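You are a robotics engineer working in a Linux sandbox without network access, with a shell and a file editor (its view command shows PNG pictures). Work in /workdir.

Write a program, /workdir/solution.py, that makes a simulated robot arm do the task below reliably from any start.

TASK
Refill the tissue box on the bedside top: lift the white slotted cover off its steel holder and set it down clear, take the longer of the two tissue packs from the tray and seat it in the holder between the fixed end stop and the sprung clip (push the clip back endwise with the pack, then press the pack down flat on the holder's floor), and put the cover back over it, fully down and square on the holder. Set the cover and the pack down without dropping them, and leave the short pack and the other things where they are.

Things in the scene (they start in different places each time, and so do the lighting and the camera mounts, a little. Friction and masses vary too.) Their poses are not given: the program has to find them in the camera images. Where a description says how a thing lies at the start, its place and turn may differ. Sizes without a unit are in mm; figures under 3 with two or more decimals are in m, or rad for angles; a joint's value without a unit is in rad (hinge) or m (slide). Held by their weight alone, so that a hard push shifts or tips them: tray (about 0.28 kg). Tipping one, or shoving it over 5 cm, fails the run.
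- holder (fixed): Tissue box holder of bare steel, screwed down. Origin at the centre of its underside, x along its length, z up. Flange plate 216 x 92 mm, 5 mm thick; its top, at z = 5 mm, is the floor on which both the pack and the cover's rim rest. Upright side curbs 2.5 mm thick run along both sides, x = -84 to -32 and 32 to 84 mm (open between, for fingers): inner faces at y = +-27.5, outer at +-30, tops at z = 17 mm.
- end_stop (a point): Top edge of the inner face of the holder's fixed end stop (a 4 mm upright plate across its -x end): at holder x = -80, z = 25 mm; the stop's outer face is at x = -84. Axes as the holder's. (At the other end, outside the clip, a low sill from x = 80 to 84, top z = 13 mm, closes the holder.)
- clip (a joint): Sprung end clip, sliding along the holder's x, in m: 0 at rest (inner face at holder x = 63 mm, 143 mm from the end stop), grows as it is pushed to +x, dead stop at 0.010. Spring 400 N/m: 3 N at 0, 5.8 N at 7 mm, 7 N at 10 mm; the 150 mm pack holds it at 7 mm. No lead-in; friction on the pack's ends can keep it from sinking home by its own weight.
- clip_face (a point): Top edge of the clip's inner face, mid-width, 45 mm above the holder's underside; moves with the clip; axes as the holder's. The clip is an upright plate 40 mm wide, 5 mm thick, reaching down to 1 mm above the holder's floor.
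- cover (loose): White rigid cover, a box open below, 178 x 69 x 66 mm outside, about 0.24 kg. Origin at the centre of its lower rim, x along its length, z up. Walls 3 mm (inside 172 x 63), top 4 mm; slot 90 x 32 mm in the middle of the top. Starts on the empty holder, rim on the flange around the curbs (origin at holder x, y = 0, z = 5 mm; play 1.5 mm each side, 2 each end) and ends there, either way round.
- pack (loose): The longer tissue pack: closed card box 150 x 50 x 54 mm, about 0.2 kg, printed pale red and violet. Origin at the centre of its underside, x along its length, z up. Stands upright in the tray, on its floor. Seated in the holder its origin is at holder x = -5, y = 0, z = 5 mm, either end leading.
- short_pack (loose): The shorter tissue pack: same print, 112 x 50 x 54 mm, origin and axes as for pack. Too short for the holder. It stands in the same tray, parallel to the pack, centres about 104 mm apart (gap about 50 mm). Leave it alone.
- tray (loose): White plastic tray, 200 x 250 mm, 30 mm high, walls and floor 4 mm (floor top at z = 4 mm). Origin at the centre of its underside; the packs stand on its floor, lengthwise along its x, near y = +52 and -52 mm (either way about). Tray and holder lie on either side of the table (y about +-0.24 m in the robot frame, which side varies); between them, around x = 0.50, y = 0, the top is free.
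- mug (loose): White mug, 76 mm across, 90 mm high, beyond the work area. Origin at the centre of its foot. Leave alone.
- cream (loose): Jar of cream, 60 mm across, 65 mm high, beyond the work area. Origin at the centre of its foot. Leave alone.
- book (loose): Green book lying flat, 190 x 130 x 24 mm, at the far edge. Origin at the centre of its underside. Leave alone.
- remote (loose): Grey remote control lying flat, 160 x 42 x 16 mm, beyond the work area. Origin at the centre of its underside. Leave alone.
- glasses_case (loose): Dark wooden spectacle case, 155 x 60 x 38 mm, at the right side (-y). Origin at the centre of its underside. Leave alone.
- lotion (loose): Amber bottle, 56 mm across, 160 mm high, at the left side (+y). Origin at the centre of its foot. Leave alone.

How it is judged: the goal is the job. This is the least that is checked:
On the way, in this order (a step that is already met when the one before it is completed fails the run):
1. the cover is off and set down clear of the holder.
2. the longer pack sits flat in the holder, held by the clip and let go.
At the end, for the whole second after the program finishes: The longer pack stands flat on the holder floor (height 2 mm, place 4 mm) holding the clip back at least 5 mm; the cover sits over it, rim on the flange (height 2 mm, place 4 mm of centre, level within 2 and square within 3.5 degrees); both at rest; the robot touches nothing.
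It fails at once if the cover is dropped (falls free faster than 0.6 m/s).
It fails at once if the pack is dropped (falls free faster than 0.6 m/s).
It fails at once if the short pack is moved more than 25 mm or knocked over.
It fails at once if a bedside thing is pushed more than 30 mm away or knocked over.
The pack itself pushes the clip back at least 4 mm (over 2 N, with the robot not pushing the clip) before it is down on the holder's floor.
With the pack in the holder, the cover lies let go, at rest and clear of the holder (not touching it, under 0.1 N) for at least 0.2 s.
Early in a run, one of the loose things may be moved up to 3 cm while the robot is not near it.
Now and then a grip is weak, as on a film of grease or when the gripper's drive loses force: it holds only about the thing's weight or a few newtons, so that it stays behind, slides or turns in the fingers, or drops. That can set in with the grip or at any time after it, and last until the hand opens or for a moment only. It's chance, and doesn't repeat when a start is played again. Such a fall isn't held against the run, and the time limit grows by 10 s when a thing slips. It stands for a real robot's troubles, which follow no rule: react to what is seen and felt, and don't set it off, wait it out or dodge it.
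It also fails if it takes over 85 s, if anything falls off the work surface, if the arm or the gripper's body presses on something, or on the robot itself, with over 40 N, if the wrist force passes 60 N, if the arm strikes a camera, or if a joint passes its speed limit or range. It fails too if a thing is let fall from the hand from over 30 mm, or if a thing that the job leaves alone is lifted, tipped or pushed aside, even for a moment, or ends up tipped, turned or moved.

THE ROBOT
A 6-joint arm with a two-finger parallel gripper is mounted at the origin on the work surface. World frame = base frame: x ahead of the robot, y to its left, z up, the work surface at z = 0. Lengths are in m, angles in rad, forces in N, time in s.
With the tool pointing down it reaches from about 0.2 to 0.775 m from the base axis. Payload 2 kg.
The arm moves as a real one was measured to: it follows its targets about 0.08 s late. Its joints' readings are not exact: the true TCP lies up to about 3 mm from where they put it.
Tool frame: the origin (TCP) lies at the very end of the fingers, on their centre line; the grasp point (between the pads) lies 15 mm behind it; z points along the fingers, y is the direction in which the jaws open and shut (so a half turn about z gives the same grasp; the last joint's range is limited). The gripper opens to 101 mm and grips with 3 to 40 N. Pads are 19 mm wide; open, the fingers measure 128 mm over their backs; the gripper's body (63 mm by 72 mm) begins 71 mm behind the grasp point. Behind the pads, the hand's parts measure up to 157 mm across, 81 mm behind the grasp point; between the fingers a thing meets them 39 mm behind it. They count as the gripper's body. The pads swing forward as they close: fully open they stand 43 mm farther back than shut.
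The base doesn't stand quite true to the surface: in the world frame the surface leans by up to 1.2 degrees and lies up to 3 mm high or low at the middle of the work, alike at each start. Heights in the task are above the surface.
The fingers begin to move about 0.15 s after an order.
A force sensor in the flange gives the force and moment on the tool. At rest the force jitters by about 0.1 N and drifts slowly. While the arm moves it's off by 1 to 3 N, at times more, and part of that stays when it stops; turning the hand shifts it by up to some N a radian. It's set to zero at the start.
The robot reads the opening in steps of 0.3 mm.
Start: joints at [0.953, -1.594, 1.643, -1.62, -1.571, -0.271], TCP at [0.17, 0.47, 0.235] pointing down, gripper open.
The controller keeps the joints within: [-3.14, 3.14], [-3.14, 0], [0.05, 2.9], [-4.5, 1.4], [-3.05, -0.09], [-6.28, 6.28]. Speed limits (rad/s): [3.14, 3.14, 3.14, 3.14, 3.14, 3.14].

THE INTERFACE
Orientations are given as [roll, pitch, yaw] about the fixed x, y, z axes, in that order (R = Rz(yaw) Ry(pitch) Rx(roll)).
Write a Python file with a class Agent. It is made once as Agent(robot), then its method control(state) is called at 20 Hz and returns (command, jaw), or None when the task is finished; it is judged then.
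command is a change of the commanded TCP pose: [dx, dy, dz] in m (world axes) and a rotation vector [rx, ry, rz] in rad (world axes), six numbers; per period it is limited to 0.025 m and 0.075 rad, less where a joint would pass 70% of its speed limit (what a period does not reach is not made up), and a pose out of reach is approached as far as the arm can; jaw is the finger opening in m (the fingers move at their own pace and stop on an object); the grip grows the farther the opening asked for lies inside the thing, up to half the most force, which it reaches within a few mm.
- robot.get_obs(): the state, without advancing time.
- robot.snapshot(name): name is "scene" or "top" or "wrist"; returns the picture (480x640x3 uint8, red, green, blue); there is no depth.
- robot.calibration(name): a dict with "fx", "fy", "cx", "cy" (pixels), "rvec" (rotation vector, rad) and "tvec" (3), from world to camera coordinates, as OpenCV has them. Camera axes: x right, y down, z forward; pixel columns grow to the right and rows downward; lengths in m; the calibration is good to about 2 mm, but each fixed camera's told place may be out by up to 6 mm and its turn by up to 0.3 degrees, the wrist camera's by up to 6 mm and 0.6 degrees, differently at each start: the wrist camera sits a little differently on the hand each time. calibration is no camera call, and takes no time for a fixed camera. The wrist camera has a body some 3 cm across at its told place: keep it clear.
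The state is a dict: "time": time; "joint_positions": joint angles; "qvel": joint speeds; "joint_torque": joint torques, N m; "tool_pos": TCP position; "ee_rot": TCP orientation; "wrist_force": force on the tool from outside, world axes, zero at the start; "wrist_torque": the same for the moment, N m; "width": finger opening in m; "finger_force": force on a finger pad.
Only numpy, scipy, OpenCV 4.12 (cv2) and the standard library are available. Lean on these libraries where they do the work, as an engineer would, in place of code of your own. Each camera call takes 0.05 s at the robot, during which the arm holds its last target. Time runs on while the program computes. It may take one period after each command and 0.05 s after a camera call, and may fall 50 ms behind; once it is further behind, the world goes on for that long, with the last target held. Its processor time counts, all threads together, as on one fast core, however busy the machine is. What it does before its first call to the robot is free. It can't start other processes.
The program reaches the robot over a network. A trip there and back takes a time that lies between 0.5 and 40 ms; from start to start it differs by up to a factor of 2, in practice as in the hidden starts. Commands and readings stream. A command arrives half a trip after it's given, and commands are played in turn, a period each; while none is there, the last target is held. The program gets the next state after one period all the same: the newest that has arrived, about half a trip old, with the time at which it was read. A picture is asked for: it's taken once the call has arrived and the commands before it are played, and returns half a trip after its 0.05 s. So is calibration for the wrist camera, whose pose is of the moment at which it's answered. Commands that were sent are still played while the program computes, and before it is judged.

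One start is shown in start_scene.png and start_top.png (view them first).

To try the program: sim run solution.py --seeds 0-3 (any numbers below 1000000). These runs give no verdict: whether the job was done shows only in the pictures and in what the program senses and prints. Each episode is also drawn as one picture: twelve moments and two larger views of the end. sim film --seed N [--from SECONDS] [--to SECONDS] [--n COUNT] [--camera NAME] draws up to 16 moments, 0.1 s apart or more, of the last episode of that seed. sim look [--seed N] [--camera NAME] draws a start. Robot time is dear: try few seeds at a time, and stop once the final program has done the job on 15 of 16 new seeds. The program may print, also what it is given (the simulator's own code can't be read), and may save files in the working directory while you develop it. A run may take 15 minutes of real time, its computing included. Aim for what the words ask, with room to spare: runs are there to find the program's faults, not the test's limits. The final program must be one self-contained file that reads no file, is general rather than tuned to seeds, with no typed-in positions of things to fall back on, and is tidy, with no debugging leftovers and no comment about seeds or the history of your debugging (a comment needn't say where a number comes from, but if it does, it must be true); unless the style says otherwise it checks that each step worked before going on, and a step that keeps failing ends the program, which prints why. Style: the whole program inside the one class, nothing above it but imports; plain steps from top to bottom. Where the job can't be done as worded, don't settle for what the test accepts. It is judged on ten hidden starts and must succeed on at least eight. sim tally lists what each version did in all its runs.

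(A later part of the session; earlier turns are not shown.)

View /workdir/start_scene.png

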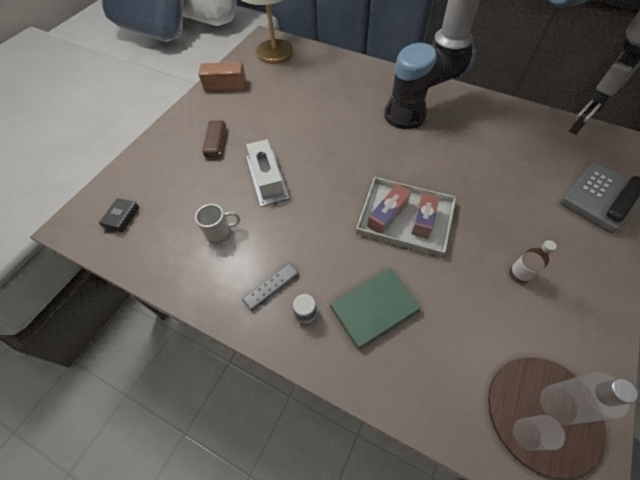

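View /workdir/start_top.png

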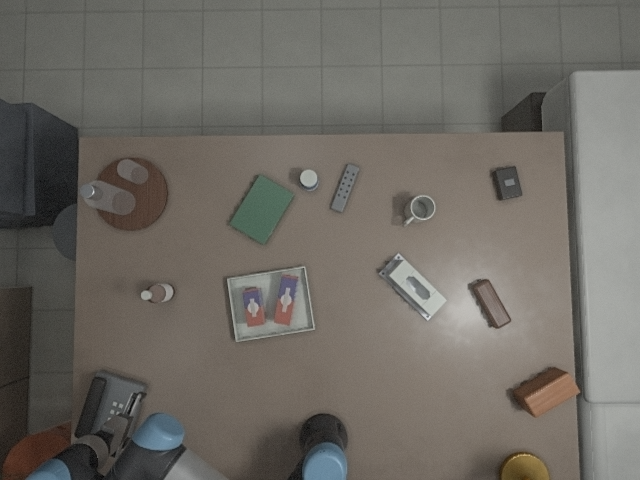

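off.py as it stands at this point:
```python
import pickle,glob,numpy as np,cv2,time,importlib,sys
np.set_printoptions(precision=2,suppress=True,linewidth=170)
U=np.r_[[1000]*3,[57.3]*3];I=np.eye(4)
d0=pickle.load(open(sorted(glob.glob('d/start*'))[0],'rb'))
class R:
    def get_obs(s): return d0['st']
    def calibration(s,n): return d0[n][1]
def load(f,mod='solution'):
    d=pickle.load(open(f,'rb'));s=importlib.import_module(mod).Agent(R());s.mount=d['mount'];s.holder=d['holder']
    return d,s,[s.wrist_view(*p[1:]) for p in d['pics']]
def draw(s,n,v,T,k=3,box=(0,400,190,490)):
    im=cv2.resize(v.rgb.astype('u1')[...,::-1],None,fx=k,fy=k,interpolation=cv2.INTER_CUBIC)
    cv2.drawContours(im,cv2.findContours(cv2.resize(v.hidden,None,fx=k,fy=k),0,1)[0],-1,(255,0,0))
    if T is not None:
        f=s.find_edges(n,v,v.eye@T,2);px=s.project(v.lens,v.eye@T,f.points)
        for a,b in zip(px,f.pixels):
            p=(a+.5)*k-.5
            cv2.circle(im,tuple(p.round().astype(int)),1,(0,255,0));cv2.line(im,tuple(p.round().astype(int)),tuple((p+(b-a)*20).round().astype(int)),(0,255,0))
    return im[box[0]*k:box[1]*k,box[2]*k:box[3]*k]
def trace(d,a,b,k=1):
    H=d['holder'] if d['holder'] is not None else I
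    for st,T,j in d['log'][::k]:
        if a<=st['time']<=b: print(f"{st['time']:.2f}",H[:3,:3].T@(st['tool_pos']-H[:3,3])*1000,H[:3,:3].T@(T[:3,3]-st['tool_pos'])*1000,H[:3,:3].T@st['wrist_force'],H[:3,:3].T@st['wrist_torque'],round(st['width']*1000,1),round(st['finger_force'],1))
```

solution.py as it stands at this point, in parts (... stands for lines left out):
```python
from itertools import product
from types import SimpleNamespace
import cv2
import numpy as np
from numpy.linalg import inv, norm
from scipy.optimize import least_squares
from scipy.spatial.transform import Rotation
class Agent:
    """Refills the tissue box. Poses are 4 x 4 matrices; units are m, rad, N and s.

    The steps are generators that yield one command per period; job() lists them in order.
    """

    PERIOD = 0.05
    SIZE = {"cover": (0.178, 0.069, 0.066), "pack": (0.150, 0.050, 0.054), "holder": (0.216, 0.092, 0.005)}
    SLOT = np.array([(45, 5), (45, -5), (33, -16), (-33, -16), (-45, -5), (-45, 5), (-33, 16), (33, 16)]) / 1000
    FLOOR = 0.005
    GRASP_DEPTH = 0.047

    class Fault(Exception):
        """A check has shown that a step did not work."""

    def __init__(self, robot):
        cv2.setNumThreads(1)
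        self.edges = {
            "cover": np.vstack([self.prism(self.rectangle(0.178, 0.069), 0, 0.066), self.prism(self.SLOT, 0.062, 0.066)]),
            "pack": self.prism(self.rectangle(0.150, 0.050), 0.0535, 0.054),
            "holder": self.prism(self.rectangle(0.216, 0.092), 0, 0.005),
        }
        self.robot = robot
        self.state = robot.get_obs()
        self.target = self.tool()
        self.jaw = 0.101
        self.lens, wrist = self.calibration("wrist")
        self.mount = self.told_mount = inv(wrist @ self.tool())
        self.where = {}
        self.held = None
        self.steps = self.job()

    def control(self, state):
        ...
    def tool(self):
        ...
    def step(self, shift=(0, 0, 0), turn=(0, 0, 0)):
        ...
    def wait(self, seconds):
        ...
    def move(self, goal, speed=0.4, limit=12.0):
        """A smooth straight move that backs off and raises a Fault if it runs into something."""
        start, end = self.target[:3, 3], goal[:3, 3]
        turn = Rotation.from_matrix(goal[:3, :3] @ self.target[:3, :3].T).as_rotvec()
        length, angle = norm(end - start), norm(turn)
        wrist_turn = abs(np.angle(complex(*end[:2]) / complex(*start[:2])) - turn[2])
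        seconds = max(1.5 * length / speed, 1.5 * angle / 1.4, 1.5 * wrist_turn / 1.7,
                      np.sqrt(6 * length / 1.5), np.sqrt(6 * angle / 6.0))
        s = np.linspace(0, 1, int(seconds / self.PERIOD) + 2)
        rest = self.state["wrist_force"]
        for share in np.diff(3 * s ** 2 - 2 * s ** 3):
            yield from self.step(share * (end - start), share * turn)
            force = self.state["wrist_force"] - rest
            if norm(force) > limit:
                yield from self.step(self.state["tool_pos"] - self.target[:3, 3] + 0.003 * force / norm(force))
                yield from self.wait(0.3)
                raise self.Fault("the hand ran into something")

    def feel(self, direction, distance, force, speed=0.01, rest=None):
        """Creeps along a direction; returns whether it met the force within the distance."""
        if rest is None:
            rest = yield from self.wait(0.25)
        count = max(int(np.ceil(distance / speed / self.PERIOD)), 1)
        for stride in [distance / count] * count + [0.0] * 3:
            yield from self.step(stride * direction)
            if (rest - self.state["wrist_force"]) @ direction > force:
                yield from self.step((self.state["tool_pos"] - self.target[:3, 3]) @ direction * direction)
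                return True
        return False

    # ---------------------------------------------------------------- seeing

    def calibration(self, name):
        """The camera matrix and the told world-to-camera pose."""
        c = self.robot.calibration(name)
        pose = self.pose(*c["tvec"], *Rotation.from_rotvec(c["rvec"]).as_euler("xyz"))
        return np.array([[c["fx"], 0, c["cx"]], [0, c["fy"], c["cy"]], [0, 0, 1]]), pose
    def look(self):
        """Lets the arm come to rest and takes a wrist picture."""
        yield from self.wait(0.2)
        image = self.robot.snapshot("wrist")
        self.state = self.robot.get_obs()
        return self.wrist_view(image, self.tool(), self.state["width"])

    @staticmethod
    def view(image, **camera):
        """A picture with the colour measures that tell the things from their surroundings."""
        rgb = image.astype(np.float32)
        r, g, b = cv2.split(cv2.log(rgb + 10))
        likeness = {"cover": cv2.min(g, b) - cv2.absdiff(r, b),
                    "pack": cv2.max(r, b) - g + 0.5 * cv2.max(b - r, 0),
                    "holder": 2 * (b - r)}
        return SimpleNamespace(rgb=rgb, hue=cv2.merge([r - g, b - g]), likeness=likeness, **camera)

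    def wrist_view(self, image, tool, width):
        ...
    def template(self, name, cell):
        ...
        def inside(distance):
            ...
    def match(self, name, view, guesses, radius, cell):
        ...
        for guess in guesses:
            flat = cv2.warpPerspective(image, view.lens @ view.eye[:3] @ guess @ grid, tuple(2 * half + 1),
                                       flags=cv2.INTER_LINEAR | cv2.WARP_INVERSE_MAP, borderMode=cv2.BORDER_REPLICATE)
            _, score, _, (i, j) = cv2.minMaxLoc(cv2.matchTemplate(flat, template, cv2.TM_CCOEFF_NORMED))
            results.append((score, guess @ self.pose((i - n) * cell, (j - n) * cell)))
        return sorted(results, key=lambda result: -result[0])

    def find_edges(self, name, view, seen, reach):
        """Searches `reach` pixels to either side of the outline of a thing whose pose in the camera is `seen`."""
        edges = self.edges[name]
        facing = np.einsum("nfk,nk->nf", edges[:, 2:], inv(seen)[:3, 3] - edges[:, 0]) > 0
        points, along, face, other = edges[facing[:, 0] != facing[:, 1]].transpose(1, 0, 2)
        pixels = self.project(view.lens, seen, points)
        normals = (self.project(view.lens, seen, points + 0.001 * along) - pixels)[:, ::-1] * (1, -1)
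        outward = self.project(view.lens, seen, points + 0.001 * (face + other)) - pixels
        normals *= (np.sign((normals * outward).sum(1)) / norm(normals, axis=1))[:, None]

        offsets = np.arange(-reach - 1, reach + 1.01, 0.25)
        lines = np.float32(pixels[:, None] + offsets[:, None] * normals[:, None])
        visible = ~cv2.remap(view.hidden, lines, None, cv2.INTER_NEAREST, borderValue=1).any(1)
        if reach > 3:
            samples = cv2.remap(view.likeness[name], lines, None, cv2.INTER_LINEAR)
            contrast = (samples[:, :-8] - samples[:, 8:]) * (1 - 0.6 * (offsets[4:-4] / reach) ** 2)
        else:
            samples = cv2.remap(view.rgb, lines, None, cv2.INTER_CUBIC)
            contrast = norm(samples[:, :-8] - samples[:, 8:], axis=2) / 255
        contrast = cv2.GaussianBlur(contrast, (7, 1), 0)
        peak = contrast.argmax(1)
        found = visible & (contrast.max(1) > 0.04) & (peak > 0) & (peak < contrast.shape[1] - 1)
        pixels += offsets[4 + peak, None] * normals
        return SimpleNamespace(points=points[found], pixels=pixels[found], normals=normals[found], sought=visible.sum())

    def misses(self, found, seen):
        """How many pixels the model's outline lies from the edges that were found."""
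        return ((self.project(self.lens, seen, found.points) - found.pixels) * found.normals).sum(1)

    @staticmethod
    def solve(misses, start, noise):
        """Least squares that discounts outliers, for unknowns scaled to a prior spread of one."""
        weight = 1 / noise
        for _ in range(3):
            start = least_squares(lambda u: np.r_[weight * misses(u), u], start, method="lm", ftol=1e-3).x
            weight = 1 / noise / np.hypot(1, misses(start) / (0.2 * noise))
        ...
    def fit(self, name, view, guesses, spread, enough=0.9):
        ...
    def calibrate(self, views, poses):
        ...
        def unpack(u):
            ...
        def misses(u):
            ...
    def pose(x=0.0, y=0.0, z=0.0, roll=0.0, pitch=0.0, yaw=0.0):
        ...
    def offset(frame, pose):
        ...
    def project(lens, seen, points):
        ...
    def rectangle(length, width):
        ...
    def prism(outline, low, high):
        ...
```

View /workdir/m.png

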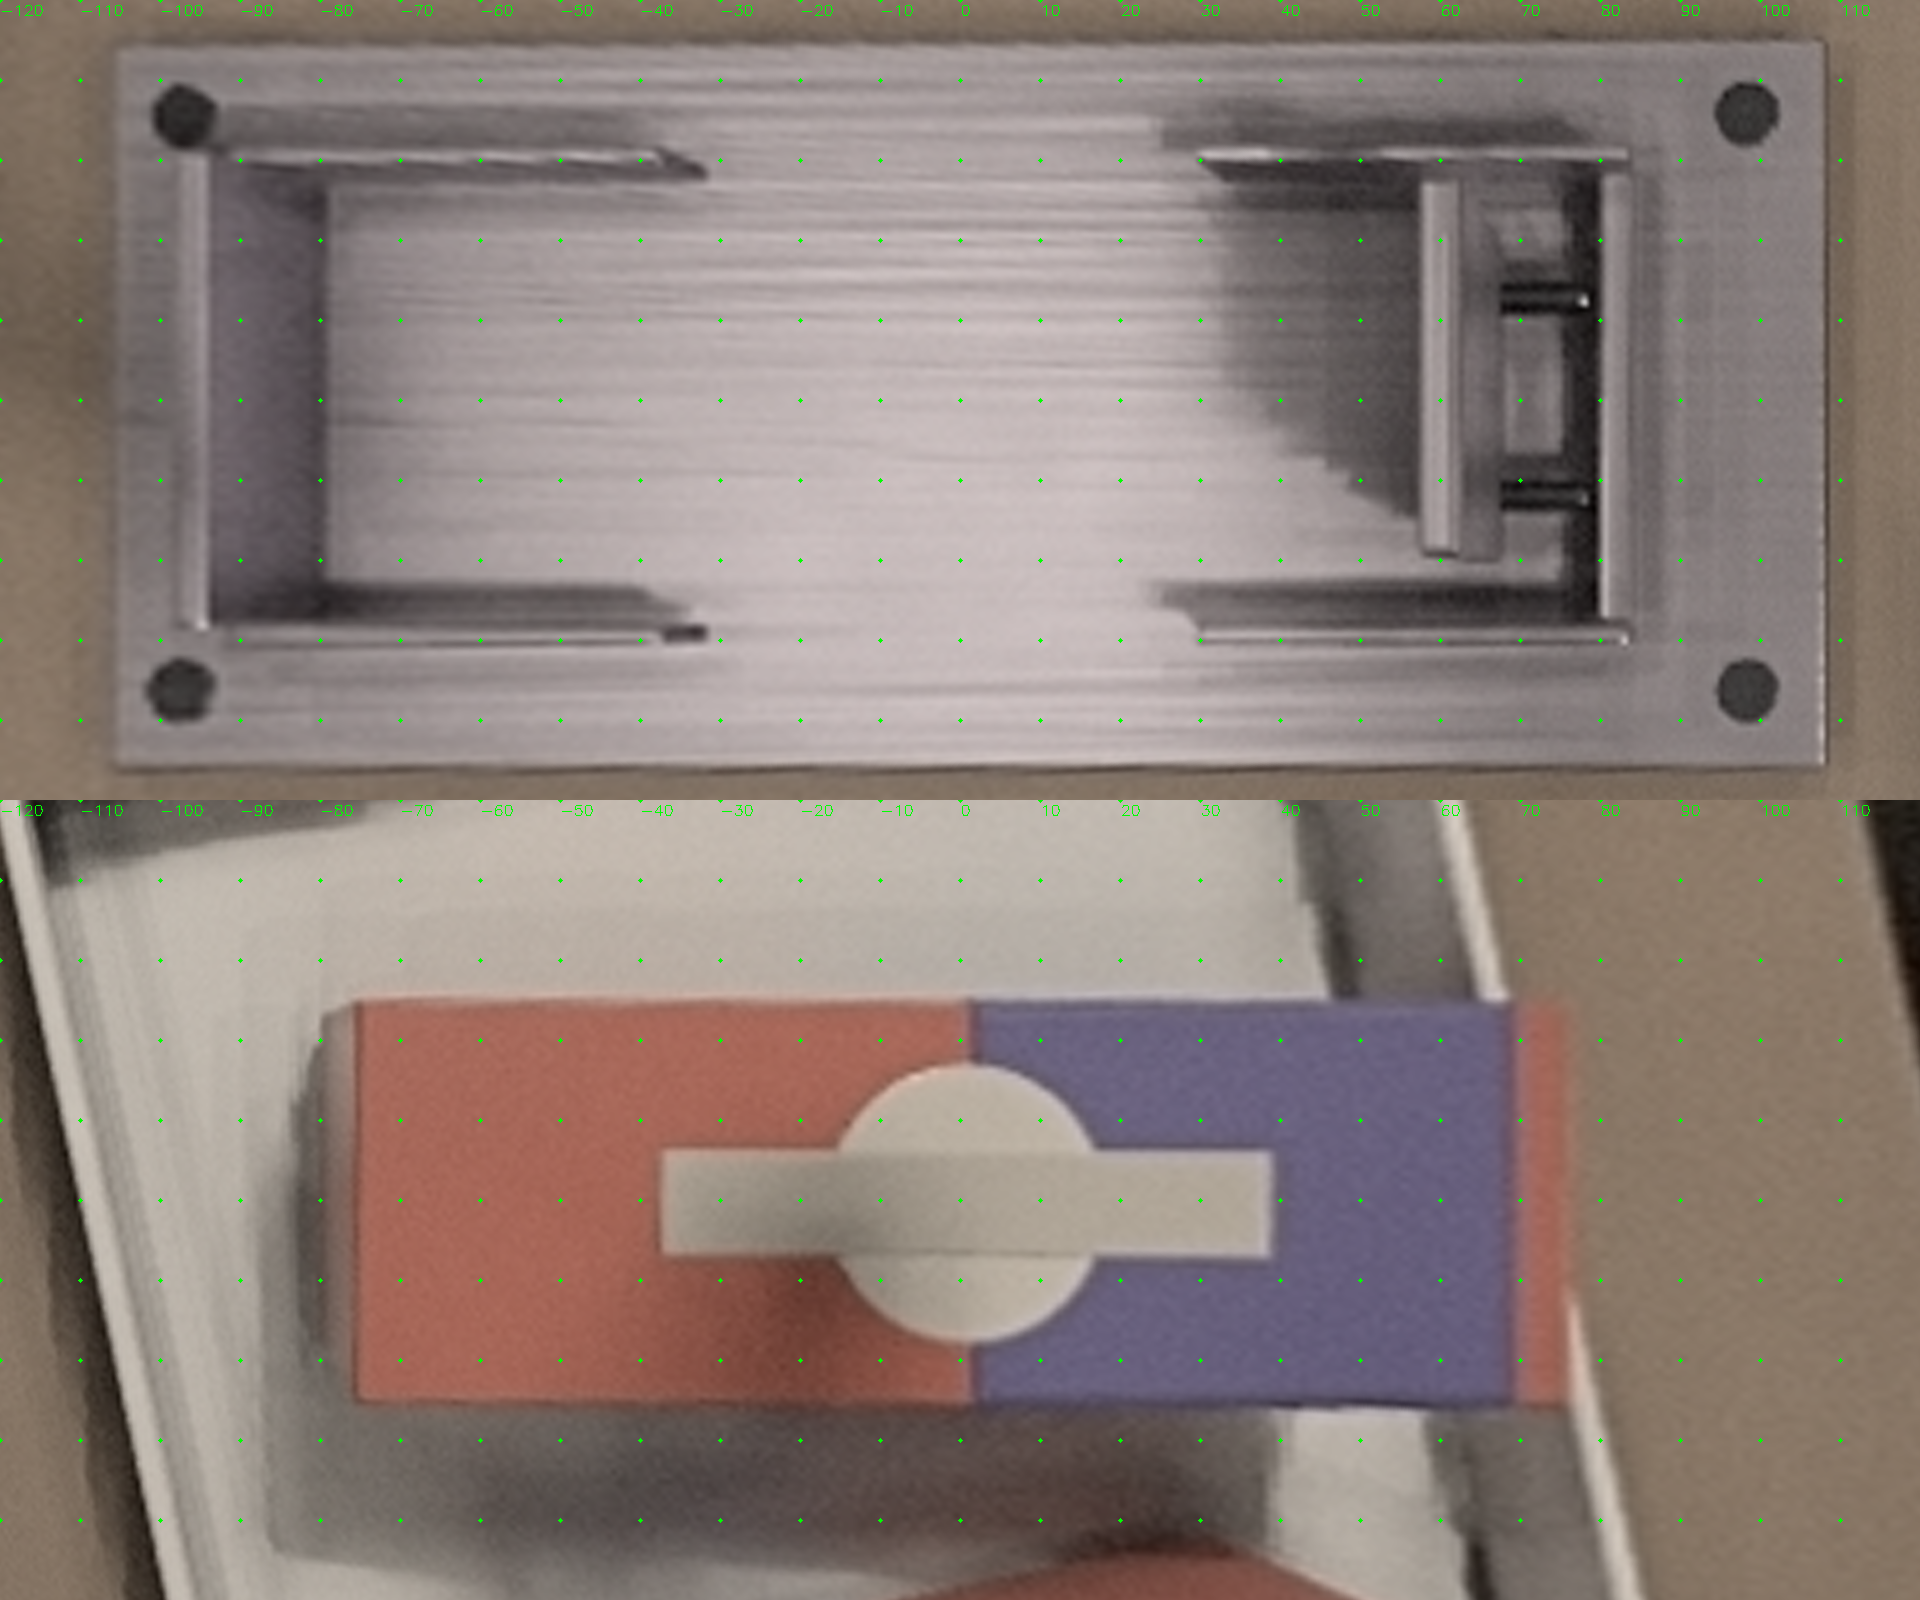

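```bash
cd /workdir; cat > job2.txt <<'E'
    # ---------------------------------------------------------------- the job

    def job(self):
        try:
            yield from self.attempt("survey the table", self.survey)
            yield from self.attempt("measure the covered holder", self.measure_holder)
            yield from self.attempt("take the cover off", self.take_cover_off)
            yield from self.attempt("find the clip", self.find_clip)
            yield from self.attempt("seat the pack", self.seat_pack)
            yield from self.attempt("put the cover back", self.put_cover_back)
            print("Done: the pack is seated and the cover is down.")
        except self.Fault as fault:
            print(f"Gave up: {fault}.")

    def attempt(self, what, step):
        """Runs a step until its checks pass, freeing the hand after each failure."""
        for _ in range(self.TRIES):
            try:
                return (yield from step())
            except self.Fault as fault:
                reason = f"could not {what}: {fault}"
            print(f"At {self.state['time']:.1f} s, {reason}.")
            yield from self.recover()
        raise self.Fault(reason)

    def survey(self):
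        """Finds the cover, the longer pack and a free place for the cover in the top picture."""
        yield from self.step()
        lens, eye = self.calibration("top")
        top = self.view(self.robot.snapshot("top"), lens=lens, eye=eye)
        for name, turn in (("cover", 180), ("pack", 360)):
            guesses = [self.pose(0.5, 0, self.FLOOR, yaw=yaw) for yaw in np.radians(range(0, turn, 10))]
            score, self.where[name] = self.match(name, top, guesses, radius=0.5, cell=0.005)[0]
            self.note("top", name, score)
            if score < 0.6:
                raise self.Fault(f"the {name} is not in the top picture")
        self.parking = self.free_place(top)

    def measure_holder(self):
        """Three wrist views of the cover give the true camera mount and the holder's pose."""
        cover = self.facing(self.where["cover"], self.target)
        side = np.copysign(1, self.target[:3, 0] @ cover[:3, 1])
        views, poses = [], []
        for height, pitch, yaw in ((0.07, 0, 1.4 * side), (0.10, -0.5, 0), (self.HOVER, 0, 0)):
            top_face = cover @ self.pose(z=self.SIZE["cover"][2], pitch=pitch, yaw=yaw)
            yield from self.move(top_face @ self.pose(z=height, roll=np.pi))
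            views.append((yield from self.look()))
            cover = self.recognise("cover", views[-1], cover)
            if cover is None:
                raise self.Fault("the wrist camera does not see the cover")
            poses.append(cover)
        self.where["cover"] = self.calibrate(views, poses)
        self.holder = self.where["cover"] @ self.pose(z=-self.FLOOR)

    def take_cover_off(self):
        parking = self.facing(self.level(self.parking, 0), self.holder)
        cover = yield from self.locate("cover")
        if not self.near(parking, cover, (0.02, 0.02, 0.008), 10):
            yield from self.pick("cover")
            yield from self.carry(parking)
            yield from self.set_down(parking)
            cover = yield from self.locate("cover")
        if not self.near(parking, cover, (0.02, 0.02, 0.008), 10):
            raise self.Fault("the cover does not stand in the free place")

    def find_clip(self):
        """Checks the bare holder by its screws, and looks for the clip's two dark springs at the near end."""
        yield from self.travel(self.holder @ self.pose(z=0.09, roll=np.pi))
        view = yield from self.look()
        holder, share = self.fit("holder", view, [self.holder], self.FLAT)
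        self.note("holder", share, self.offset(self.holder, holder) * U)
        if share < 0.5:
            raise self.Fault("the holder's screws are not where the cover stood")

        def brightness(y):
            points = np.array(list(product(np.linspace(0.070, 0.076, 7), y + np.linspace(-0.001, 0.001, 5), [0.009])))
            pixels = np.float32(self.project(view.lens, view.eye @ holder, points))
            return np.median(cv2.remap(view.rgb, pixels[None], None, cv2.INTER_LINEAR))

        springs = max(brightness(y) for y in (-0.012, 0.012))
        floor = np.median([brightness(y) for y in (-0.019, -0.005, 0, 0.005, 0.019)])
        self.clip_end = 1 if springs < 0.7 * floor else -1
        self.note("clip", springs, floor)

    def seat_pack(self):
        pack = yield from self.locate("pack")
        if not self.is_clamped(pack):
            yield from self.pick("pack")
            yield from self.push_clip_back()
            yield from self.press_pack_home()
            pack = yield from self.locate("pack")
        if self.is_clamped(pack) and not self.is_seated(pack):
            yield from self.press_with_fingertips(pack)
            pack = yield from self.locate("pack")
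        self.note("seated", self.offset(self.pack_at(-0.005, self.FLOOR), self.facing(pack, self.holder)) * U)
        if not self.is_seated(pack):
            raise self.Fault("the pack is not flat between the end stop and the clip")

    def push_clip_back(self):
        """Lowers the pack beside the clip, just above the end stop, and pushes the clip back 8.5 mm with it."""
        towards_clip = self.clip_end * self.holder[:3, 0]
        leaning_on_stop = self.pack_at(-0.020, 0.016) @ self.pose(pitch=0.147 * self.clip_end)
        if (yield from self.carry(leaning_on_stop)):
            raise self.Fault("the pack slipped in the fingers")
        yield from self.move(self.holding_at(self.pack_at(-0.017, 0.050)))
        if (yield from self.feel(self.down(), 0.019, force=3, speed=0.025)):
            if self.held_height() > 0.040:
                self.clip_end *= -1
            raise self.Fault("the pack came down on top of the clip or the end stop")
        rest = yield from self.wait(0.3)
        if (yield from self.feel(towards_clip, 0.0135, force=10, rest=rest)):
            yield from self.step(-0.0015 * towards_clip)
        spring = (rest - (yield from self.wait(0.15))) @ towards_clip
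        self.note("spring", spring)
        if (yield from self.check_grip()):
            raise self.Fault("the pack slipped against the clip")
        if spring < 4:
            raise self.Fault(f"the clip pushes back with only {spring:.1f} N")

    def press_pack_home(self):
        rest = yield from self.wait(0.15)
        if not (yield from self.feel(self.down(), 0.020, force=10, speed=0.02, rest=rest)):
            yield from self.step(-0.001 * self.clip_end * self.holder[:3, 0])
        yield from self.feel(self.down(), self.held_height() + 0.003, force=14, speed=0.006, rest=rest)
        self.note("pressed", self.held_height())
        if self.held_height() > 0.020:
            raise self.Fault("the pack caught on the end stop")
        yield from self.release()

    def press_with_fingertips(self, pack):
        """Presses on the higher end of a pack that the clip holds off the floor."""
        spot = 0.03 * np.sign(pack[:3, 0] @ self.holder[:3, 2])
        top = pack @ self.pose(spot, 0, self.SIZE["pack"][2])
        top = self.facing(self.level(top, self.height(top)), self.target)
        yield from self.set_jaw(0.0)
        yield from self.move(top @ self.pose(z=0.006, roll=np.pi))
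        yield from self.feel(self.down(), 0.03, force=12)
        yield from self.move(top @ self.pose(z=self.HOVER, roll=np.pi), limit=np.inf)

    def put_cover_back(self):
        home = self.holder @ self.pose(z=self.FLOOR)
        cover = yield from self.locate("cover")
        if not self.near(home, cover, (0.003, 0.003, 0.002), 1.8):
            yield from self.pick("cover")
            yield from self.carry(home)
            yield from self.lower_over_curbs(home)
            cover = yield from self.locate("cover")
        self.note("home", self.offset(home, self.facing(cover, home)) * U)
        if not self.near(home, cover, (0.003, 0.003, 0.002), 1.8):
            raise self.Fault("the cover is not down and square on the flange")

    def lower_over_curbs(self, home):
        """Lowers the cover by touch; where its rim catches, lifts it a little and tries just beside."""
        self.held.refuge = self.level(self.parking, 0)
        yield from self.move(self.holding_at(home @ self.pose(z=0.026)), speed=0.1, limit=8)
        for x, y in ((0, 0), (0, 0.0015), (0, -0.0015), (0.002, 0), (-0.002, 0)):
            yield from self.check_grip()
            aim = self.level(home @ self.pose(x, y), self.held_height())
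            yield from self.move(self.holding_at(aim), speed=0.05)
            rest = yield from self.wait(0.2)
            if not (yield from self.feel(self.down(), self.held_height() - 0.009, force=5, speed=0.02, rest=rest)):
                yield from self.feel(self.down(), 0.010, force=7, speed=0.006, rest=rest)
            self.note("lowered", self.held_height())
            if self.held_height() < self.FLOOR + 0.003:
                return (yield from self.release())
            yield from self.move(self.pose(z=0.004) @ self.target, limit=np.inf)
        raise self.Fault("the cover's rim keeps catching on the holder")

    def pack_at(self, x, z):
        """A level pose in the holder, x counted towards the clip."""
        return self.holder @ self.pose(self.clip_end * x, 0, z)

    def is_clamped(self, pack):
        return self.near(self.pack_at(-0.005, self.FLOOR), pack, (0.004, 0.0035, 0.018), 9)

    def is_seated(self, pack):
        return self.near(self.pack_at(-0.005, self.FLOOR), pack, (0.003, 0.0035, 0.002), (3, 1.5, 2.5))

    # ---------------------------------------------------------------- handling

    def locate(self, name):
        """Measures a thing from just above it; searches from higher up if it is not where it was left."""
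        guess = self.where[name]
        self.jaw = self.OPEN
        for _ in range(4):
            top = guess @ self.pose(z=self.SIZE[name][2])
            above = self.facing(self.level(top, self.height(top)), self.target)
            yield from self.travel(above @ self.pose(z=self.HOVER, roll=np.pi))
            yield from self.set_jaw(self.OPEN)
            pose = self.recognise(name, (yield from self.look()), guess)
            if pose is None:
                yield from self.move(self.level(above, 0.22) @ self.pose(roll=np.pi))
                turned = [self.level(above, 0.015) @ self.pose(yaw=yaw) for yaw in np.radians(range(0, 360, 10))]
                score, pose = self.match(name, (yield from self.look()), turned, radius=0.2, cell=0.004)[0]
                self.note("wide", score)
                if score < 0.5:
                    break
            elif self.near(guess, pose, (0.02, 0.012, 0.02), (45, 45, 12)):
                self.where[name] = pose
                return pose
            guess = pose
        raise self.Fault(f"the {name} cannot be found the right way up")

    def pick(self, name):
        """Grasps a located thing across its middle, lifts it and checks that it has come along."""
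        pose = self.where[name]
        _, width, height = self.SIZE[name]
        grasp = self.facing(pose, self.target) @ self.pose(z=height - self.GRASP_DEPTH, roll=np.pi)
        self.jaw = width + self.JAW_ROOM
        yield from self.move(grasp @ self.pose(z=-self.GRASP_DEPTH - 0.003))
        yield from self.set_jaw(width + self.JAW_ROOM)
        yield from self.move(grasp, speed=0.1, limit=8)
        self.jaw = width - 0.014
        yield from self.wait(0.45)
        if abs(self.state["width"] - width) > 0.003 or self.state["finger_force"] < 10:
            yield from self.set_jaw(width + self.JAW_ROOM)
            raise self.Fault(f"the fingers got no firm hold of the {name}")
        grip = inv(grasp) @ pose
        self.held = SimpleNamespace(name=name, grip=grip, first_grip=grip, refuge=pose)
        yield from self.raise_held()
        if (yield from self.check_grip()):
            raise self.Fault(f"the {name} slipped as it was lifted")

    def raise_held(self):
        rise = max(self.CARRY_HEIGHT - self.held_height(), 0)
        yield from self.move(self.pose(*-rise * self.down()) @ self.target, speed=0.16, limit=25)

    def carry(self, place):
        """Brings the held thing level above a place where it could be set down; returns whether it slipped."""
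        yield from self.move(self.holding_at(self.level(place, self.CARRY_HEIGHT)), speed=0.35)
        self.held.refuge = place
        return (yield from self.check_grip())

    def check_grip(self):
        """Measures how the thing sits in the hand; returns whether it has slid or turned since the grasp."""
        held = self.held
        view = yield from self.look()
        pose, share = self.fit(held.name, view, [view.tool @ held.grip], self.IN_HAND)
        if share < 0.8:
            upright = self.facing(view.tool @ held.first_grip, view.tool)
            guesses = [view.tool @ held.first_grip @ self.pose(z=0.035, pitch=pitch) @ self.pose(z=-0.035 - sag)
                       for pitch in np.radians(range(-40, 41, 5)) for sag in (0, 0.008, 0.016, 0.024, 0.032)]
            guesses.sort(key=lambda guess: -self.find_edges(held.name, view, view.eye @ guess, 5).strength)
            pose, share = self.fit(held.name, view, [pose] + guesses[:5], self.IN_HAND)
        self.note("grip", share, self.offset(view.tool @ held.first_grip, pose) * U)
        if share < 0.6:
            held.refuge = None
            raise self.Fault(f"the {held.name} is not seen between the fingers")
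        held.grip = inv(view.tool) @ pose
        return not self.near(held.first_grip, held.grip, (0.004, 0.004, 0.004), 3)

    def set_down(self, place):
        """Lowers the held thing on to a place below it, by touch at the end, and lets go."""
        above = self.pose(*(self.height(place) - self.held_height()) * self.down()) @ place
        yield from self.move(self.holding_at(above))
        yield from self.move(self.holding_at(self.pose(*-0.007 * self.down()) @ place), speed=0.15, limit=8)
        if not (yield from self.feel(self.down(), 0.02, force=3)):
            print(f"The {self.held.name} was lowered all the way but gave no firm touch.")
        yield from self.release()

    def release(self):
        """Opens the fingers and draws the hand back."""
        held, self.held = self.held, None
        self.where[held.name] = self.target @ held.grip
        yield from self.set_jaw(self.SIZE[held.name][1] + self.JAW_ROOM)
        yield from self.move(self.target @ self.pose(z=-self.GRASP_DEPTH - self.HOVER), speed=0.2, limit=25)

    def recover(self):
        """Sets down whatever is still in the hand and raises the hand."""
        try:
            yield from self.wait(0.2)
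            if self.held and self.held.refuge is not None:
                yield from self.check_grip()
                if norm((self.held.refuge - self.target)[:2, 3]) > 0.06:
                    yield from self.raise_held()
                    yield from self.carry(self.held.refuge)
                yield from self.set_down(self.held.refuge)
        except self.Fault as fault:
            print(f"While setting it down, {fault}.")
        if self.held:
            if not self.has_dropped():
                yield from self.feel(self.down(), self.held_height() + 0.003, force=3, speed=0.02)
            yield from self.release()
        yield from self.move(self.pose(z=max(0.12 - self.target[2, 3], 0)) @ self.target, limit=25)

    def has_dropped(self):
        return self.held is not None and self.state["width"] < self.SIZE[self.held.name][1] - 0.006

    def holding_at(self, pose):
        """The tool pose that puts the held thing at a pose, whichever way round is nearer."""
        return self.facing(pose, self.target @ self.held.grip) @ inv(self.held.grip)

    def held_height(self):
        return self.height(self.target @ self.held.grip)

E
cat > build.py <<'E'
s=open('base.py').read().replace('    #JOB\n',open('job2.txt').read())
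def rep(a,b):
    global s
    assert s.count(a)==1,a
    s=s.replace(a,b)
rep(''', "holder": (0.216, 0.092, 0.005)}''','}')
rep('''    FLOOR = 0.005
    GRASP_DEPTH = 0.047
''','''    FLOOR = 0.005  # top of the holder's flange
    OPEN = 0.101
    JAW_ROOM = 0.010  # opening beyond a thing's width while the fingers pass it
    GRASP_DEPTH = 0.047  # TCP below a thing's top face
    HOVER = 0.03  # TCP above a thing's top face while looking at it
    CARRY_HEIGHT = 0.085  # underside of a carried thing above the table
    TRIES = 4

    # How far a fit may expect to move a guess: x, y, z, roll, pitch, yaw.
    FREE = np.array([0.01, 0.01, 0.01, 0.05, 0.05, 0.05])
    FLAT = np.array([0.003, 0.003, 1e-5, 1e-4, 1e-4, 0.02])
    IN_HAND = np.array([0.01, 0.0005, 0.01, 1e-4, 0.15, 0.003])
''')
rep('''            "cover": np.vstack([self.prism(self.rectangle(0.178, 0.069), 0, 0.066), self.prism(self.SLOT, 0.062, 0.066)]),
            "pack": self.prism(self.rectangle(0.150, 0.050), 0.0535, 0.054),
            "holder": self.prism(self.rectangle(0.216, 0.092), 0, 0.005),
''','''            "cover": np.array(self.plate(self.rectangle(0.178, 0.069), 0.066) + self.plate(self.SLOT, 0.066, 0.004)),
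            "pack": np.array(self.plate(self.rectangle(0.150, 0.050), 0.054) + [e for e in strip if abs(e[0][0]) > 0.019]),
            "holder": np.vstack([self.plate(screw + place, 0.0055) for place in self.rectangle(0.196, 0.072)]),
''')
rep('''        self.edges = {
''','''        strip = self.plate(self.rectangle(0.075, 0.013)[::-1], 0.054)
        screw = 0.004 * np.array([(np.cos(a), np.sin(a)) for a in np.radians(range(0, 360, 24))])
        self.edges = {
''')
rep('''        self.held = None
        self.steps''','''        self.held = self.holder = self.parking = self.clip_end = None
        self.steps''')
s=s[:s.index('    @staticmethod\n    def prism')]+'''    @staticmethod
    def plate(outline, top, thickness=0.0):
        """Points along a plate's edges, each with its direction and its two faces' normals. A hole runs clockwise."""
        up = np.array([0.0, 0.0, 1.0])
        corners = np.c_[outline, np.full(len(outline), top)]
        edges = []
        for a, b in zip(corners, np.roll(corners, -1, 0)):
            along = (b - a) / norm(b - a)
            for point in np.linspace(a, b, max(int(norm(b - a) / 0.0025) + 1, 3))[1:-1]:
                edges.append([point, along, np.cross(along, up), up])
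                edges.append([point - thickness * up, along, np.cross(along, up), -up])
        return edges
'''
rep('''    @staticmethod
    def project(''','''    def facing(self, pose, other):
        """The pose, given a half turn if that brings its x axis nearer the other's."""
        return pose if pose[:3, 0] @ other[:3, 0] >= 0 else pose @ self.pose(yaw=np.pi)

    def near(self, frame, pose, metres, degrees):
        error = abs(self.offset(frame, self.facing(pose, frame)))
        return np.all(error[:3] < metres) and np.all(np.degrees(error[3:]) < degrees)

    def down(self):
        return -self.holder[:3, 2]

    def height(self, pose):
        return self.offset(self.holder, pose)[2]

    def level(self, pose, height):
        """The pose made parallel to the table, at a height above it."""
        x, y, _, _, _, yaw = self.offset(self.holder, pose)
        return self.holder @ self.pose(x, y, height, yaw=yaw)

    @staticmethod
    def project(''')
rep('''"holder": 2 * (b - r)}''','''"holder": -g}''')
rep('''normals=normals[found], sought=visible.sum())''','''normals=normals[found],
                               sought=visible.sum(), strength=np.minimum(contrast.max(1), 0.3)[found].sum())''')
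rep('''                raise self.Fault("the hand ran into something")
''','''                raise self.Fault("the hand ran into something")
            if self.has_dropped():
                name, lost = self.held.name, self.tool() @ self.held.grip
                self.where[name], self.held = self.level(lost, self.FLOOR), None
                for fade in (0.75, 0.5, 0.25):
                    yield from self.step(fade * share * (end - start), fade * share * turn)
                raise self.Fault(f"the {name} slid out of the fingers")

    def travel(self, goal):
        """Moves the empty hand; a long way is taken above the things in the work area."""
        if norm((goal - self.target)[:2, 3]) > 0.06:
            yield from self.set_jaw(self.OPEN)
        yield from self.move(goal)

    def set_jaw(self, width):
        self.jaw = width
        for _ in range(30):
            if abs(self.state["width"] - width) < 0.0015:
                break
            yield from self.step()
''')
rep('''    def find_edges(''','''    def recognise(self, name, view, guess):
        """The pose of a thing that lies near a guess, level or askew, or None."""
        turned = [guess @ self.pose(yaw=yaw) for yaw in np.radians(range(-16, 17, 4))]
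        score, rough = self.match(name, view, turned, radius=0.05, cell=0.002)[0]
        if score < 0.45:
            return None
        pose, share = self.fit(name, view, [rough], self.FREE)
        if share < 0.8 and self.holder is not None:
            askew = [self.level(rough, z) @ self.pose(roll=roll, pitch=pitch) for z, roll, pitch in
                     product(np.arange(0.005, 0.06, 0.013), (-0.3, 0, 0.3), np.arange(-0.45, 0.46, 0.15))]
            matches = self.match(name, view, askew, radius=0.045, cell=0.003)
            pose, share = self.fit(name, view, [pose] + [found for _, found in matches[:4]], self.FREE * (1, 1, 1, 3, 3, 1))
        self.note("see", name, score, share, self.offset(np.eye(4) if self.holder is None else self.holder, pose) * U)
        return pose if share > 0.65 else None

    def free_place(self, top):
        """A place for the cover between holder and tray, on bare table and out of the pack's way if possible."""
        cell, corner = 0.005, np.array([0.0, -0.7])
        grid = np.array([[cell, 0, corner[0]], [0, cell, corner[1]], [0, 0, 0], [0, 0, 1]])
        warmth = cv2.warpPerspective(cv2.blur(top.hue[..., 0] - top.hue[..., 1], (3, 3)), top.lens @ top.eye[:3] @ grid,
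                                     (180, 280), flags=cv2.INTER_LINEAR | cv2.WARP_INVERSE_MAP)
        room = cell * cv2.distanceTransform(np.uint8(abs(warmth - np.median(warmth)) < 0.08), cv2.DIST_L2, 5)

        holder, pack = self.where["cover"][:2, 3], self.where["pack"][:2, 3]
        along = (pack - holder) / norm(pack - holder)
        inward = np.array([-along[1], along[0]]) * np.sign(along[1])
        a, b = (m.ravel() for m in np.meshgrid(np.arange(0.15, 0.33, 0.01), np.arange(-0.04, 0.19, 0.01)))
        places = holder + np.outer(a, along) + np.outer(b, inward)
        options = []
        for turn in np.radians(range(-80, 81, 20)):
            yaw = self.offset(np.eye(4), self.where["cover"])[5] + turn
            spine = places[:, None] + np.outer(np.linspace(-0.07, 0.07, 7), (np.cos(yaw), np.sin(yaw)))
            clear = cv2.remap(room, np.float32((spine - corner) / cell), None, cv2.INTER_LINEAR).min(1) - 0.04
            clear[norm(places, axis=1) < 0.31] = 0
            merit = 10 * np.minimum(clear, 0.06) + b - 0.2 * a - 0.05 * abs(turn)
            i = merit.argmax()
            options.append((merit[i], clear[i], *places[i], yaw))
        _, clear, x, y, yaw = max(options)
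        self.note("park", clear, x, y, yaw)
        if clear < 0.025:
            raise self.Fault("there is no free place for the cover")
        return self.pose(x, y, yaw=yaw)

    def find_edges(''')
rep('''            upright = self.facing(view.tool @ held.first_grip, view.tool)
''','')
rep('''    def travel(self, goal):
        """Moves the empty hand; a long way is taken above the things in the work area."""
        if norm((goal - self.target)[:2, 3]) > 0.06:
            yield from self.set_jaw(self.OPEN)
        yield from self.move(goal)

''','')
s=s.replace('self.travel(','self.move(')
open('src.py','w').write(s)
E
python3 build.py
cat >> wrap.txt <<'E'
    def note(s,*a):
        print(f"[{s.state['time']:.1f}]",*[round(float(x),4) if isinstance(x,(float,np.floating)) else x for x in a])
U=np.r_[[1000]*3,[57.3]*3]
E
cat > mk.sh <<'E'
cat src.py wrap.txt > dev.py; grep -v 'self\.note(' src.py > solution.py
E
sh mk.sh; cat > a8.py <<'E'
from off import *
import dev
ims=[]
for f in sorted(glob.glob('d/start*')):
    d=pickle.load(open(f,'rb'))
    class Q(R):
        def calibration(s,n): return d[n][1]
        def snapshot(s,n): return d[n][0]
    s=dev.Agent(Q());list(s.survey());K,E=s.calibration('top');im=d['top'][0][...,::-1].copy()
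    cv2.polylines(im,[s.project(K,E@s.parking,np.c_[s.rectangle(.178,.069),np.zeros(4)]).astype('i4')],True,(0,255,0));ims.append(im[140:440,120:520])
cv2.imwrite('m.png',np.vstack([np.hstack(ims[:4]),np.hstack(ims[4:])]))
E
python3 a8.py; sim run dev.py --seeds 5-6
```

View /workdir/m.png

```text
[0.0] top cover 0.8115
[0.0] top pack 0.9138
[0.0] park 0.0692 0.2786 -0.1807 1.7453
[0.0] top cover 0.8608
[0.0] top pack 0.8881
[0.0] park 0.0634 0.4059 -0.0501 0.6981
[0.0] top cover 0.8587
[0.0] top pack 0.859
[0.0] park 0.0603 0.3677 -0.0065 0.6981
[0.0] top cover 0.87
[0.0] top pack 0.8902
[0.0] park 0.0652 0.3481 0.0641 2.4435
[0.0] top cover 0.8198
[0.0] top pack 0.887
[0.0] park 0.0641 0.296 -0.0938 0.6981
[0.0] top cover 0.8922
[0.0] top pack 0.8993
[0.0] park 0.0987 0.3147 -0.0444 1.0472
[0.0] top cover 0.8804
[0.0] top pack 0.8924
[0.0] park 0.0761 0.297 0.0964 1.7453
[0.0] top cover 0.8333
[0.0] top pack 0.8606
[0.0] park 0.0641 0.3143 -0.0995 1.3963
seed 5: ran (52.61 s, 1.93 s of it while the program computed)
  peaks (forces smoothed over 0.04 s; joint_speed as a share of its limit): {'wrist_N': 22.91, 'joint_speed': 0.67}
  printed:
    [0.1] top cover 0.8201
    [0.1] top pack 0.8863
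    [0.1] park 0.0641 0.296 -0.0938 0.6981
    [3.5] see cover 0.8091 0.9275 [ 346.65 -294.83    7.47   -0.33    0.67   64.93]
    [5.2] see cover 0.8762 1.0 [ 352.66 -296.05   10.06   -0.16    1.18   64.96]
    [6.2] see cover 0.8418 0.6716 [ 353.01 -293.99    9.87   -0.17    0.96   65.24]
    [6.7] see cover 0.8422 0.8719 [-0.1   1.39  5.57  1.25 -0.19  0.05]
    [9.4] grip 0.8033 [ 2.39 -0.65 -2.21  0.   -1.71 -0.08]
    [10.6] grip 0.958 [-0.16 -0.68 -2.53  0.01 -1.96 -0.08]
    [14.0] see cover 0.8523 0.9203 [165.96 136.41   2.33   1.91  -0.38 -25.48]
    [15.2] holder 0.65 [-1.34 -0.49 -0.   -0.   -0.    0.03]
    [15.2] clip 43.5234 108.8662
    [17.6] see pack 0.9026 0.8906 [519.35 163.57   9.45  -1.51   0.83 116.66]
    [20.4] grip 0.8806 [ 0.87  0.72  3.3  -0.   -1.55 -0.09]
    [23.2] grip 0.8824 [ 0.06  0.85  3.11  0.   -1.02 -0.1 ]
    [26.7] spring 8.0204
    [27.0] grip 0.8116 [-0.26  0.87  2.21 -0.   -0.67 -0.08]
    [29.8] pressed 0.004
    [31.4] see pack 0.9118 0.7865 [  -6.81   -1.14    2.79    0.77   -0.43 -179.86]
    [35.4] see pack 0.9082 0.8125 [  -7.26   -0.94    2.4     0.5     0.49 -179.81]
    [35.4] seated [-2.26 -0.94 -2.6  -0.5  -0.49  0.2 ]
    At 35.4 s, could not seat the pack: the pack is not flat between the end stop and the clip.
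    [36.7] see pack 0.9132 0.8385 [  -7.16   -0.9     2.71    0.47    0.63 -179.81]
    [40.3] see pack 0.914 0.8073 [  -7.06   -1.05    2.61    0.61    0.74 -179.84]
    [40.3] seated [-2.06 -1.05 -2.39 -0.61 -0.74  0.17]
    At 40.3 s, could not seat the pack: the pack is not flat between the end stop and the clip.
    [41.6] see pack 0.9132 0.8229 [  -7.04   -1.23    2.81    0.78    0.82 -179.87]
    [45.2] see pack 0.9127 0.7865 [  -6.89   -1.06    2.79    0.54    0.88 -179.9 ]
    [45.2] seated [-1.89 -1.06 -2.21 -0.54 -0.88  0.11]
    At 45.2 s, could not seat the pack: the pack is not flat between the end stop and the clip.
    [46.8] see pack 0.9128 0.8021 [  -6.82   -1.13    2.98    0.58    0.92 -179.87]
    [50.4] see pack 0.9139 0.7708 [  -6.76   -1.14    2.99    0.61    0.95 -179.87]
    [50.4] seated [-1.76 -1.14 -2.01 -0.61 -0.95  0.15]
    At 50.4 s, could not seat the pack: the pack is not flat between the end stop and the clip.
    Gave up: could not seat the pack: the pack is not flat between the end stop and the clip.
    d/r_1799218391283159428.pk
seed 6: ran (56.13 s, 1.99 s of it while the program computed)
  peaks (forces smoothed over 0.04 s; joint_speed as a share of its limit): {'wrist_N': 20.75, 'joint_speed': 0.57}
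  printed:
    [0.1] top cover 0.8346
    [0.1] top pack 0.8616
    [0.1] park 0.0606 0.3133 -0.0796 1.3963
    [2.4] see cover 0.8653 0.9216 [488.51 109.84  11.11  -0.1    0.64  75.09]
    [4.1] see cover 0.896 0.9888 [488.88 109.88  11.12   0.09   1.33  75.08]
    [5.2] see cover 0.8761 0.9701 [490.51 112.    11.18  -0.27   0.81  75.01]
    [5.6] see cover 0.8764 0.9739 [ 0.17 -0.25  4.99 -0.23 -0.    0.03]
    [8.3] grip 0.8934 [ 0.41  0.39 -0.49 -0.   -0.29  0.03]
    [9.8] grip 0.8361 [ 0.89  0.37 -0.84 -0.   -0.65  0.04]
    [13.7] see cover 0.8535 0.9813 [-230.22  119.17   -1.14    0.23   -0.14    5.2 ]
    [15.0] holder 1.0 [ 0.42 -0.15 -0.   -0.   -0.    0.04]
    [15.0] clip 59.0234 86.0947
    [17.2] see pack 0.9111 0.9062 [-489.6  -156.41    1.58    0.49   -0.76  -81.04]
    [20.1] grip 0.8333 [-0.25  0.4   0.29 -0.    0.8   0.03]
    [22.5] grip 0.8219 [ 0.68  0.01 -2.14  0.   -0.92 -0.01]
    [26.3] spring 5.8706
    [26.5] grip 0.831 [-0.03 -0.02 -1.92  0.   -0.36 -0.02]
    [28.0] pressed 0.0124
    [29.7] see pack 0.8234 0.8882 [-33.23   0.01  16.8    0.54   9.     0.03]
    [30.6] see pack 0.9173 0.9688 [-33.85  -0.09  15.5    0.51   8.99  -0.26]
    [30.6] seated [-28.85  -0.09  10.5    0.51   8.99  -0.26]
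    At 30.6 s, could not seat the pack: the pack is not flat between the end stop and the clip.
    [31.6] see pack 0.9162 0.8958 [-33.25  -0.75  16.11  -0.36   8.39  -0.08]
    [34.4] grip 0.7671 [ 2.61 -0.23 -3.96  0.   -2.67 -0.03]
    [35.2] grip 0.7917 [-0.22 -0.   -0.6  -0.    0.22 -0.02]
    [39.0] spring 6.2442
    [39.3] grip 0.9286 [-0.32 -0.11 -0.97 -0.    0.14 -0.05]
    [42.1] pressed 0.003
    [43.8] see pack 0.9133 0.8906 [-3.49  0.17  5.1   0.47 -0.35 -0.04]
    [43.8] seated [ 1.51  0.17  0.1   0.47 -0.35 -0.04]
    [45.1] see cover 0.8556 0.9888 [-230.19  119.26   -1.17    0.3    -0.13    5.22]
    [47.9] grip 0.8115 [ 0.6   0.35 -0.99 -0.   -0.48  0.04]
    [49.5] grip 0.9 [-2.13  0.38  1.71 -0.    1.85  0.04]
    [50.7] grip 0.9836 [ 0.88  0.38 -1.44 -0.   -0.77  0.01]
    [53.2] lowered 0.0041
    [54.8] see cover 0.7637 0.9888 [-0.29 -0.42  5.07  0.   -0.11 -0.11]
    [54.8] home [-0.29 -0.42  0.07  0.   -0.11 -0.11]
    Done: the pack is seated and the cover is down.
    d/r_1799218395852969967.pk
seed 5 drawn, picture: /workdir/pics/film_14_5.png
seed 6 drawn, picture: /workdir/pics/film_14_6.png
2 run
```

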